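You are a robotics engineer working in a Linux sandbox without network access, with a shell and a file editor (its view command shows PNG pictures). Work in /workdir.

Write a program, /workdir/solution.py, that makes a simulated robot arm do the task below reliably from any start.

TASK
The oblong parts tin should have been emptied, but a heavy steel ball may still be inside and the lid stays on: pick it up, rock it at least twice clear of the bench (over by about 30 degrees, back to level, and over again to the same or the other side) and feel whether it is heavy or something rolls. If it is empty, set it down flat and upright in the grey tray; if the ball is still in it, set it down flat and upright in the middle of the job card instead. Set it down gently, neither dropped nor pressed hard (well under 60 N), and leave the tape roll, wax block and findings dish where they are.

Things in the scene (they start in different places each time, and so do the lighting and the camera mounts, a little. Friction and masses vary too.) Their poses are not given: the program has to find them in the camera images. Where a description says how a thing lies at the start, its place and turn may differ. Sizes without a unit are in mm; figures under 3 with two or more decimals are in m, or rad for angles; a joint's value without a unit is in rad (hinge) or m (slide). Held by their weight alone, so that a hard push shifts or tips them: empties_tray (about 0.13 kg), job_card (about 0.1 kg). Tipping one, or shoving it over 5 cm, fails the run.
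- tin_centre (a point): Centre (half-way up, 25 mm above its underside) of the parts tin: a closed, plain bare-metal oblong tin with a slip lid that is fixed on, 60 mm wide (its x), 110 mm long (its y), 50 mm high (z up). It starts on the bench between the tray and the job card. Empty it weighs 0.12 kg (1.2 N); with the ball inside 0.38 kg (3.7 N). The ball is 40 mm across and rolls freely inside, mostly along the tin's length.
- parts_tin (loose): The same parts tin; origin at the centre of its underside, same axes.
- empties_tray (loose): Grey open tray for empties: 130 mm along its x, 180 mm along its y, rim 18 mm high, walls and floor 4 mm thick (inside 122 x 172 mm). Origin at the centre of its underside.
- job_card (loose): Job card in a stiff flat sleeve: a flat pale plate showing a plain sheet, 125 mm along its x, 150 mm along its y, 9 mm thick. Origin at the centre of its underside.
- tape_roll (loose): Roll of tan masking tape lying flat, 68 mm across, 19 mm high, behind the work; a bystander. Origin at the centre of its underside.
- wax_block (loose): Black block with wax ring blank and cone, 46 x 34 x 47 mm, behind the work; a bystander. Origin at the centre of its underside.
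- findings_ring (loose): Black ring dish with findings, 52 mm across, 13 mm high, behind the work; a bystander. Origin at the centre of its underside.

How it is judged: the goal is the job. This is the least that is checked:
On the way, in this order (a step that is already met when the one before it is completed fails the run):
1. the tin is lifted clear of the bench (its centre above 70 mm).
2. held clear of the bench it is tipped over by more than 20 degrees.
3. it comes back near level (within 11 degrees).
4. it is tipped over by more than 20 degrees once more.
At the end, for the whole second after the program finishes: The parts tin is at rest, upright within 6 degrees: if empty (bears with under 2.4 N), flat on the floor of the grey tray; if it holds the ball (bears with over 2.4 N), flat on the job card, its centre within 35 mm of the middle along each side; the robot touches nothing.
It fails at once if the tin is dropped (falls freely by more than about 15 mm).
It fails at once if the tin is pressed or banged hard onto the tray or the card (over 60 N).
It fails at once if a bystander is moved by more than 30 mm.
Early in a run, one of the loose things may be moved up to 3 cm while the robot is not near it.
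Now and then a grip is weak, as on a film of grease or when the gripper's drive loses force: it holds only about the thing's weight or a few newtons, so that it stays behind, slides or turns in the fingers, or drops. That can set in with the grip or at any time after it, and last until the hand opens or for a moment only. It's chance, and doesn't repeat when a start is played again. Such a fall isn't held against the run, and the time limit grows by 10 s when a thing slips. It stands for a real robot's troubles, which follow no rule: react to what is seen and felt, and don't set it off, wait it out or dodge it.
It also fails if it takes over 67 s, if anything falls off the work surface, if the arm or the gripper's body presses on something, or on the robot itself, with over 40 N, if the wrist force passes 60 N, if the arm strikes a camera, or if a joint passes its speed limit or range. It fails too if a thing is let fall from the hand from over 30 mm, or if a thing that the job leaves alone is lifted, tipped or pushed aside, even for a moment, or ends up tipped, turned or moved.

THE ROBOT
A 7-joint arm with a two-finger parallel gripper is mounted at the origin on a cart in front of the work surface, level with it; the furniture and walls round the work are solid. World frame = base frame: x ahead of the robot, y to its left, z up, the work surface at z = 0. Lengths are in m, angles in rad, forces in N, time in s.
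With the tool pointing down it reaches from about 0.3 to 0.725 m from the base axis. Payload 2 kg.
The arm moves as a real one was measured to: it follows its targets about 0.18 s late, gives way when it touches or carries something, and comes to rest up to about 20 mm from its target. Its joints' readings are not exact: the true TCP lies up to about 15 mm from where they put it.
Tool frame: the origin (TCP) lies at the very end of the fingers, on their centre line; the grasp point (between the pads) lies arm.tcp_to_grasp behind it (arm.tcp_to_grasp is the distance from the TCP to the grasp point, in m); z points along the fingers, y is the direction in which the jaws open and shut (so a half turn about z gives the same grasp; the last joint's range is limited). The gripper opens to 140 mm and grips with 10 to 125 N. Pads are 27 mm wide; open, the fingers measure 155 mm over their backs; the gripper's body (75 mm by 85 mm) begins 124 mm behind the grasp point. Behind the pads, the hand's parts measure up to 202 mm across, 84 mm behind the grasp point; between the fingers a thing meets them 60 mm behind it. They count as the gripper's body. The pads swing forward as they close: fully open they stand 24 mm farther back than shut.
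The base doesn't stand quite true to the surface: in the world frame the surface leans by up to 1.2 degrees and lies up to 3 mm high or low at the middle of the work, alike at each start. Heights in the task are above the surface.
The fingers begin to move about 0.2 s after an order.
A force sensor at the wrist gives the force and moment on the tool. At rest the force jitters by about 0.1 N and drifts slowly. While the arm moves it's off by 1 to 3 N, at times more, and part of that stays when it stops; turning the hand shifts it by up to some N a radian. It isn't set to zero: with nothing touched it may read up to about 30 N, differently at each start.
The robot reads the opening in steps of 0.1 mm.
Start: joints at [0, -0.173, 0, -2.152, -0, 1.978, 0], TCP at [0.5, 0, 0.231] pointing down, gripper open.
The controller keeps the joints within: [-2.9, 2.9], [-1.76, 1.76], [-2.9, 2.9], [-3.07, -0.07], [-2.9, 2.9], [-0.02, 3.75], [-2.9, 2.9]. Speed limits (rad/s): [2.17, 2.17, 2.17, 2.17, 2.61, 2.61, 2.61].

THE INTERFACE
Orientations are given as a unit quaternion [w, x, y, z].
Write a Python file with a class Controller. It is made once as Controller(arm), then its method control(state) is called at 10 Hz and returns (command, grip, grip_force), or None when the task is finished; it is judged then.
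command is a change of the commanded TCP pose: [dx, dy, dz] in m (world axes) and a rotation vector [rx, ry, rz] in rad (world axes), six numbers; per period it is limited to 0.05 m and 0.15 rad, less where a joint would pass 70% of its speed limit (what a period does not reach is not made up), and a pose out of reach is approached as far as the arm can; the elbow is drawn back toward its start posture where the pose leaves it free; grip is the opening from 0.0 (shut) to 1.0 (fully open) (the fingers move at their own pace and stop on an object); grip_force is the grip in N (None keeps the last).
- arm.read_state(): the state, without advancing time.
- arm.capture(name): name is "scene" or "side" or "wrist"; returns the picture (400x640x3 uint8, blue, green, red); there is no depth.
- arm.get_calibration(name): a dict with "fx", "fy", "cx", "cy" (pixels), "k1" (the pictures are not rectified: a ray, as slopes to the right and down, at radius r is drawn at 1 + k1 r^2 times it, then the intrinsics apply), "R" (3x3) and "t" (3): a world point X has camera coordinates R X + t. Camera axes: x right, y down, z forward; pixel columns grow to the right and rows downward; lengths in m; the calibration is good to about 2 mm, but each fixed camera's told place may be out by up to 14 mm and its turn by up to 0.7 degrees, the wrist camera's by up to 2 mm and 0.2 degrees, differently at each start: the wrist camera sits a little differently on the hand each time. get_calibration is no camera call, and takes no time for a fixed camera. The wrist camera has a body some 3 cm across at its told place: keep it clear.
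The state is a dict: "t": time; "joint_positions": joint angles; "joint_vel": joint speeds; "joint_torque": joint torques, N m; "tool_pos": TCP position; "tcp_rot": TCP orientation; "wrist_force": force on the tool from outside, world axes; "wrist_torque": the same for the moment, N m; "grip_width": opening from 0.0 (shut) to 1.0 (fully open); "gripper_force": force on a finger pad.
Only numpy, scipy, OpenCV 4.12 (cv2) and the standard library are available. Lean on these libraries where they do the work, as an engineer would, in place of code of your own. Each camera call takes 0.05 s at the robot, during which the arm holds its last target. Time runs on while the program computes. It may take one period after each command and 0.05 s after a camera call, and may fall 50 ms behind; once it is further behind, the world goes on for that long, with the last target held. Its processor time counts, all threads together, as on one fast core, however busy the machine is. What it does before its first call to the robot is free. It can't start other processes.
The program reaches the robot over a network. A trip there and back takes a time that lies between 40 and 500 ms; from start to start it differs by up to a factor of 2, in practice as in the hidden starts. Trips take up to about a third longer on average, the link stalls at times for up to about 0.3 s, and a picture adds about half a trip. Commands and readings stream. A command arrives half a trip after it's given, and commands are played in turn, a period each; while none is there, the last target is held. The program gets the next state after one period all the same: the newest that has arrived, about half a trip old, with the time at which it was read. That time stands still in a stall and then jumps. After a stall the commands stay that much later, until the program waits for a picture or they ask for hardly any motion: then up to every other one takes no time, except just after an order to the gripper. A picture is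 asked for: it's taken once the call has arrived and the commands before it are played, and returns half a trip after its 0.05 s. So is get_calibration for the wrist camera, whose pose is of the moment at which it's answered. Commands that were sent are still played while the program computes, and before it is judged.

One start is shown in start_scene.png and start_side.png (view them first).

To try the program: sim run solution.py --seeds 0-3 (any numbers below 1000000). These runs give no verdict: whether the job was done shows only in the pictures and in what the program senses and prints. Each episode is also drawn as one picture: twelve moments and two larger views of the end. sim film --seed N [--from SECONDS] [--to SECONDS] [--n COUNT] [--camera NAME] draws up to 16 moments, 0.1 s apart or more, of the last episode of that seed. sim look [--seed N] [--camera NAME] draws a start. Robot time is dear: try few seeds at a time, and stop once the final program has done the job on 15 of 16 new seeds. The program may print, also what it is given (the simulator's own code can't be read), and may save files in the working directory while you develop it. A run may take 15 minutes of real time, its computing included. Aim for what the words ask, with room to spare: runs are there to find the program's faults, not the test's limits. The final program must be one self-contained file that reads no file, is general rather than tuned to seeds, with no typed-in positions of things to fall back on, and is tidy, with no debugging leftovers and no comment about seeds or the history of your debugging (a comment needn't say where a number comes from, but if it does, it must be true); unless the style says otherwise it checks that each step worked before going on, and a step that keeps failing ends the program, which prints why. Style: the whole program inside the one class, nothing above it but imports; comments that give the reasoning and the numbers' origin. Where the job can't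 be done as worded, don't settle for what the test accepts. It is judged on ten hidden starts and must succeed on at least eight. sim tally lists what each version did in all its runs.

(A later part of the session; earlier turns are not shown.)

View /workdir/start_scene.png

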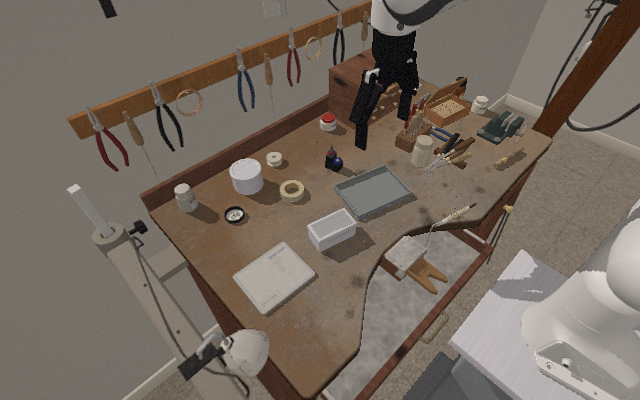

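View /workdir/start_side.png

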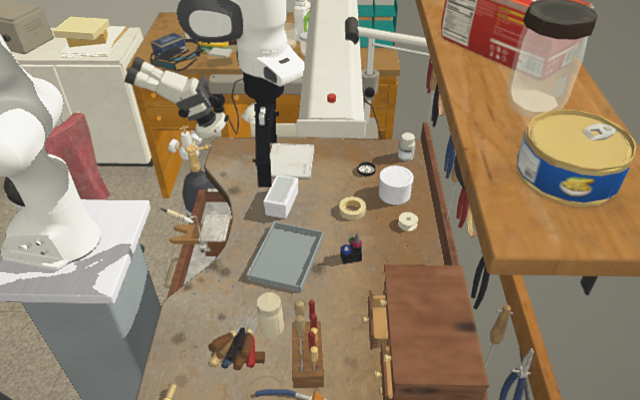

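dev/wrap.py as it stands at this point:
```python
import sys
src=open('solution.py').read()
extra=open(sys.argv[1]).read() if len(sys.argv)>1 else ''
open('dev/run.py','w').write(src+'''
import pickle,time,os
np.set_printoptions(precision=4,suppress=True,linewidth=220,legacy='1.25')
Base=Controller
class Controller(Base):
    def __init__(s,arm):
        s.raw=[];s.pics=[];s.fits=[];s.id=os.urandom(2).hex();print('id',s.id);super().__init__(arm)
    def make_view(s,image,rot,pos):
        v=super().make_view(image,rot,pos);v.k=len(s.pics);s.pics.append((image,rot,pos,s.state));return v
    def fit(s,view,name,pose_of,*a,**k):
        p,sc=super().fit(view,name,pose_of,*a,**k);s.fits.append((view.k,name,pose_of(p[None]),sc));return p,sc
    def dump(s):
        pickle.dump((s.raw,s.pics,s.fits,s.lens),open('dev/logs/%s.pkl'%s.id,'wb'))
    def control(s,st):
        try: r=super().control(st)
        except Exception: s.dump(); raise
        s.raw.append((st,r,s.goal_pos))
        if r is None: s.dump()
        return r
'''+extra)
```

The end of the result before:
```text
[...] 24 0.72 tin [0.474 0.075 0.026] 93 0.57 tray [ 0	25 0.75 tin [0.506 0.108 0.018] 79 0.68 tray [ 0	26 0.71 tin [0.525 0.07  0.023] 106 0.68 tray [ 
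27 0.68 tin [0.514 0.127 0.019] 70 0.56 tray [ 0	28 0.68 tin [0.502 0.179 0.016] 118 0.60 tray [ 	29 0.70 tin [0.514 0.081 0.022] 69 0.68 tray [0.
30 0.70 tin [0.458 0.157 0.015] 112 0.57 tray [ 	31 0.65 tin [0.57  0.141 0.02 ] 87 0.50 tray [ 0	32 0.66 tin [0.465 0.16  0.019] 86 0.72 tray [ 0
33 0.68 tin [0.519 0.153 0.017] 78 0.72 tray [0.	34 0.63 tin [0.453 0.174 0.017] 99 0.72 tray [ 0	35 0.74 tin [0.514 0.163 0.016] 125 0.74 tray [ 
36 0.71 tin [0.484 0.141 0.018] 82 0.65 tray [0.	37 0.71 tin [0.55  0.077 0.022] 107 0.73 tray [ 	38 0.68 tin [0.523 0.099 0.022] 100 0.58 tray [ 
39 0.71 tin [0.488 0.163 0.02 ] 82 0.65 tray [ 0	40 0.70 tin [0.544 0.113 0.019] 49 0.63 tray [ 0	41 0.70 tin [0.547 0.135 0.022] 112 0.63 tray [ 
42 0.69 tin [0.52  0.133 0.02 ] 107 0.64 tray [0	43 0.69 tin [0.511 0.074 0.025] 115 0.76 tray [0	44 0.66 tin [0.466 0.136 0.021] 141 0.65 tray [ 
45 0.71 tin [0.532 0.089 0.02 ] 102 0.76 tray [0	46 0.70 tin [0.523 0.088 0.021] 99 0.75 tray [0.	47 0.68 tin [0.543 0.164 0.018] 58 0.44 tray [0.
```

```bash
cd /workdir; python3 dev/wrap.py; sim run dev/run.py --seeds 4-11 | sed 's/namespace//g; s/array//g; s/\(\.[0-9]\{3\}\)[0-9]\{3,\}/\1/g' | tee dev/out1.txt
```

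```text
seed 4: ran (30.92 s, 1.21 s of it while the program computed)
  peaks (forces smoothed over 0.04 s; joint_speed as a share of its limit): {'wrist_N': 10.97, 'joint_speed': 0.51}
  printed:
    id 7bc0
        4.3917 tin (centre=([0.529 , 0.1501, 0.0247]), heading=1.136, score=0.744)
        miss [0.0004 0.0005 0.0015]
        8.8667 lift 3.524 (centre=([-0.0003, -0.    , -0.012 ]), pitch=0.010, score=0.579)
        19.15 rocked (centre=([-0.0002, -0.0004, -0.0107]), pitch=0.007, score=0.561)
    Weight 3.5 N, rolling moment 0.084 N m: ball inside.
        21.8917 over target (centre=([ 0.0006, -0.0004, -0.0099]), pitch=0.022, score=0.539)
        card (centre=([0.5924, 0.319 , 0.0074]), heading=1.822, score=0.587) [-0.0109 -0.0034  0.0177]
        25.9833 contact [-0.0011  0.0002 -0.0067] 7.264
        29.4333 tin (centre=([0.5929, 0.3184, 0.0281]), heading=1.814, score=0.586)
        card (centre=([0.5924, 0.3195, 0.0067]), heading=1.824, score=0.643) [-0.0001  0.0005 -0.0007]
        offset [-0.0012 -0.0002]
    Done: the tin stands on the job card.
seed 5: ran (30.72 s, 1.2 s of it while the program computed)
  peaks (forces smoothed over 0.04 s; joint_speed as a share of its limit): {'wrist_N': 10.21, 'joint_speed': 0.45}
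  printed:
    id 9d8e
        4.6 tin (centre=([0.5162, 0.131 , 0.0262]), heading=1.347, score=0.727)
        miss [0.0026 0.0021 0.0004]
        9.0583 lift 3.893 (centre=([-0.0014, -0.0011, -0.0107]), pitch=0.007, score=0.568)
        19.275 rocked (centre=([-0.0017, -0.0005, -0.0118]), pitch=0.003, score=0.561)
    Weight 3.8 N, rolling moment 0.093 N m: ball inside.
        22.1417 over target (centre=([ 0.0001, -0.001 , -0.0082]), pitch=0.036, score=0.490)
        card (centre=([0.5513, 0.3243, 0.0083]), heading=1.414, score=0.599) [-0.0083 -0.0001  0.0124]
        25.975 contact [ 0.0003  0.0003 -0.0086] 3.531
        29.2 tin (centre=([0.5521, 0.3226, 0.0264]), heading=1.407, score=0.586)
        card (centre=([0.5515, 0.3238, 0.0077]), heading=1.415, score=0.667) [ 0.0002 -0.0005 -0.0005]
        offset [-0.001  -0.0007]
    Done: the tin stands on the job card.
seed 6: ran (27.82 s, 1.27 s of it while the program computed)
  peaks (forces smoothed over 0.04 s; joint_speed as a share of its limit): {'wrist_N': 7.76, 'joint_speed': 0.44}
  printed:
    id 3fd3
        3.8333 tin (centre=([0.4927, 0.1383, 0.0282]), heading=1.427, score=0.687)
        miss [-0.0002  0.0025 -0.0006]
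        7.8417 lift 1.383 (centre=([-0.0018, -0.0006, -0.0131]), pitch=-0.009, score=0.489)
        17.8 rocked (centre=([-0.0017, -0.0007, -0.0132]), pitch=-0.013, score=0.489)
    Weight 1.2 N, rolling moment -0.016 N m: empty.
        20.3917 over target (centre=([-0.0013, -0.0005, -0.0135]), pitch=-0.000, score=0.489)
        tray (centre=([ 0.5122,  0.3021, -0.0085]), heading=1.374, score=0.442) [-0.0343 -0.0068 -0.0138]
        23.625 contact [ 0.0005 -0.0002  0.0202] 6.358
        26.3833 tin (centre=([0.5124, 0.3012, 0.0275]), heading=1.380, score=0.421)
        tray (centre=([0.521 , 0.3047, 0.0132]), heading=1.388, score=0.665) [0.0088 0.0026 0.0218]
        offset [-0.0049  0.0079]
    Done: the tin stands in the tray.
seed 7: ran (31.44 s, 1.22 s of it while the program computed)
  peaks (forces smoothed over 0.04 s; joint_speed as a share of its limit): {'wrist_N': 8.19, 'joint_speed': 0.42}
  printed:
    id 8f4b
        5.0583 tin (centre=([0.4459, 0.0711, 0.028 ]), heading=2.061, score=0.663)
        miss [-0.0002 -0.001  -0.0017]
        9.4833 lift 1.313 (centre=([ 0.0012,  0.0006, -0.0161]), pitch=-0.005, score=0.527)
        20.0833 rocked (centre=([ 0.0016,  0.0004, -0.0157]), pitch=-0.002, score=0.540)
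    Weight 1.3 N, rolling moment -0.024 N m: empty.
        22.7917 over target (centre=([ 0.0024, -0.0001, -0.0135]), pitch=0.015, score=0.499)
        tray (centre=([ 0.493 , -0.1368,  0.0203]), heading=1.293, score=0.428) [-0.0011  0.0038 -0.0001]
        26.5917 contact [ 0.0007  0.001  -0.0045] 7.346
        29.975 tin (centre=([ 0.494 , -0.1369,  0.0334]), heading=1.274, score=0.511)
        tray (centre=([ 0.4927, -0.138 ,  0.0189]), heading=1.291, score=0.553) [-0.0002 -0.0012 -0.0015]
        offset [ 0.0015 -0.001 ]
    Done: the tin stands in the tray.
seed 8: ran (32.76 s, 1.22 s of it while the program computed)
  peaks (forces smoothed over 0.04 s; joint_speed as a share of its limit): {'wrist_N': 11.07, 'joint_speed': 0.38}
  printed:
    id 17d1
        5.4583 tin (centre=([0.5328, 0.0999, 0.0286]), heading=1.935, score=0.725)
        miss [ 0.0013 -0.0027  0.0019]
        9.9417 lift 3.904 (centre=([ 0.0042,  0.0003, -0.0083]), pitch=-0.014, score=0.564)
        20.3667 rocked (centre=([ 0.0041,  0.0006, -0.0082]), pitch=-0.021, score=0.578)
    Weight 3.9 N, rolling moment 0.094 N m: ball inside.
        23.8583 over target (centre=([ 0.0048,  0.0004, -0.0062]), pitch=-0.013, score=0.498)
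        card (centre=([0.4948, 0.3262, 0.0101]), heading=1.303, score=0.543) [-0.0082  0.0035  0.0116]
        27.8 contact [ 0.0028 -0.0016 -0.0058] 7.095
        31.2667 tin (centre=([0.4979, 0.3244, 0.031 ]), heading=1.303, score=0.576)
        card (centre=([0.4955, 0.3253, 0.0096]), heading=1.302, score=0.622) [ 0.0007 -0.0009 -0.0005]
        offset [-0.0003 -0.0026]
    Done: the tin stands on the job card.
seed 9: ran (31.32 s, 1.21 s of it while the program computed)
  peaks (forces smoothed over 0.04 s; joint_speed as a share of its limit): {'wrist_N': 8.09, 'joint_speed': 0.39}
  printed:
    id 9d93
        5.3333 tin (centre=([0.5209, 0.0891, 0.0266]), heading=1.959, score=0.656)
        miss [ 0.0031 -0.0007  0.0008]
        9.65 lift 1.418 (centre=([ 0.0026, -0.0013, -0.0136]), pitch=-0.020, score=0.554)
        20.1667 rocked (centre=([ 0.0029, -0.0011, -0.0128]), pitch=-0.018, score=0.554)
    Weight 1.1 N, rolling moment 0.010 N m: empty.
        23.125 over target (centre=([ 0.0023, -0.001 , -0.0144]), pitch=-0.025, score=0.493)
        tray (centre=([0.5753, 0.3198, 0.0148]), heading=1.675, score=0.469) [-0.0214  0.0225  0.011 ]
        26.5667 contact [-0.001   0.     -0.0032] 3.628
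        29.8167 tin (centre=([0.5744, 0.3207, 0.027 ]), heading=1.669, score=0.488)
        tray (centre=([0.5752, 0.3197, 0.0129]), heading=1.676, score=0.721) [-0.0001 -0.0001 -0.0019]
        offset [0.0011 0.0007]
    Done: the tin stands in the tray.
seed 10: ran (35.48 s, 1.16 s of it while the program computed)
  peaks (forces smoothed over 0.04 s; joint_speed as a share of its limit): {'wrist_N': 9.78, 'joint_speed': 0.5}
  printed:
    id 4655
        4.4833 tin (centre=([0.5838, 0.14  , 0.0258]), heading=1.062, score=0.741)
        miss [-0.0042 -0.0013  0.0027]
        9.3 lift 3.693 (centre=([ 0.0045,  0.0005, -0.0086]), pitch=0.031, score=0.592)
        20.175 rocked (centre=([ 0.0046,  0.0007, -0.0085]), pitch=0.034, score=0.599)
    Weight 3.7 N, rolling moment 0.056 N m: ball inside.
        23.4583 over target (centre=([ 0.009 ,  0.0007, -0.0015]), pitch=0.133, score=0.519)
        card (centre=([0.5259, 0.3489, 0.0083]), heading=1.762, score=0.559) [-0.0218  0.015   0.0139]
        26.6667 contact [ 0.0023  0.0013 -0.0102] -3.721
        34.0 tin (centre=([0.5293, 0.351 , 0.0277]), heading=1.776, score=0.595)
        card (centre=([0.5252, 0.3495, 0.0065]), heading=1.767, score=0.667) [-0.0006  0.0006 -0.0018]
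        offset [ 0.0007 -0.0043]
    Done: the tin stands on the job card.
seed 11: ran (29.36 s, 1.14 s of it while the program computed)
  peaks (forces smoothed over 0.04 s; joint_speed as a share of its limit): {'wrist_N': 10.68, 'joint_speed': 0.64}
  printed:
    id e99f
        4.025 tin (centre=([0.5177, 0.141 , 0.027 ]), heading=0.777, score=0.652)
        miss [0.002  0.0007 0.0006]
        8.3833 lift 3.638 (centre=([-0.0012, -0.0009, -0.0106]), pitch=0.035, score=0.486)
        18.5417 rocked (centre=([-0.0011, -0.0009, -0.0105]), pitch=0.036, score=0.438)
    Weight 3.6 N, rolling moment 0.096 N m: ball inside.
        21.175 over target (centre=([ 0.0019, -0.0019, -0.0064]), pitch=0.105, score=0.437)
        card (centre=([ 0.5039, -0.0381,  0.0141]), heading=1.378, score=0.505) [-0.0033  0.0045 -0.0011]
        24.5917 contact [-0.0036  0.004  -0.0078] 4.349
        27.875 tin (centre=([ 0.4993, -0.0396,  0.0325]), heading=1.357, score=0.428)
        card (centre=([ 0.5038, -0.0387,  0.0128]), heading=1.375, score=0.562) [-0.0001 -0.0006 -0.0013]
        offset [-0.0018  0.0043]
    Done: the tin stands on the job card.
seed 4 drawn, picture: /workdir/pics/film_14_4.png
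seed 5 drawn, picture: /workdir/pics/film_14_5.png
seed 6 drawn, picture: /workdir/pics/film_14_6.png
seed 7 drawn, picture: /workdir/pics/film_14_7.png
seed 8 drawn, picture: /workdir/pics/film_14_8.png
seed 9 drawn, picture: /workdir/pics/film_14_9.png
seed 10 drawn, picture: /workdir/pics/film_14_10.png
seed 11 drawn, picture: /workdir/pics/film_14_11.png
8 run
```

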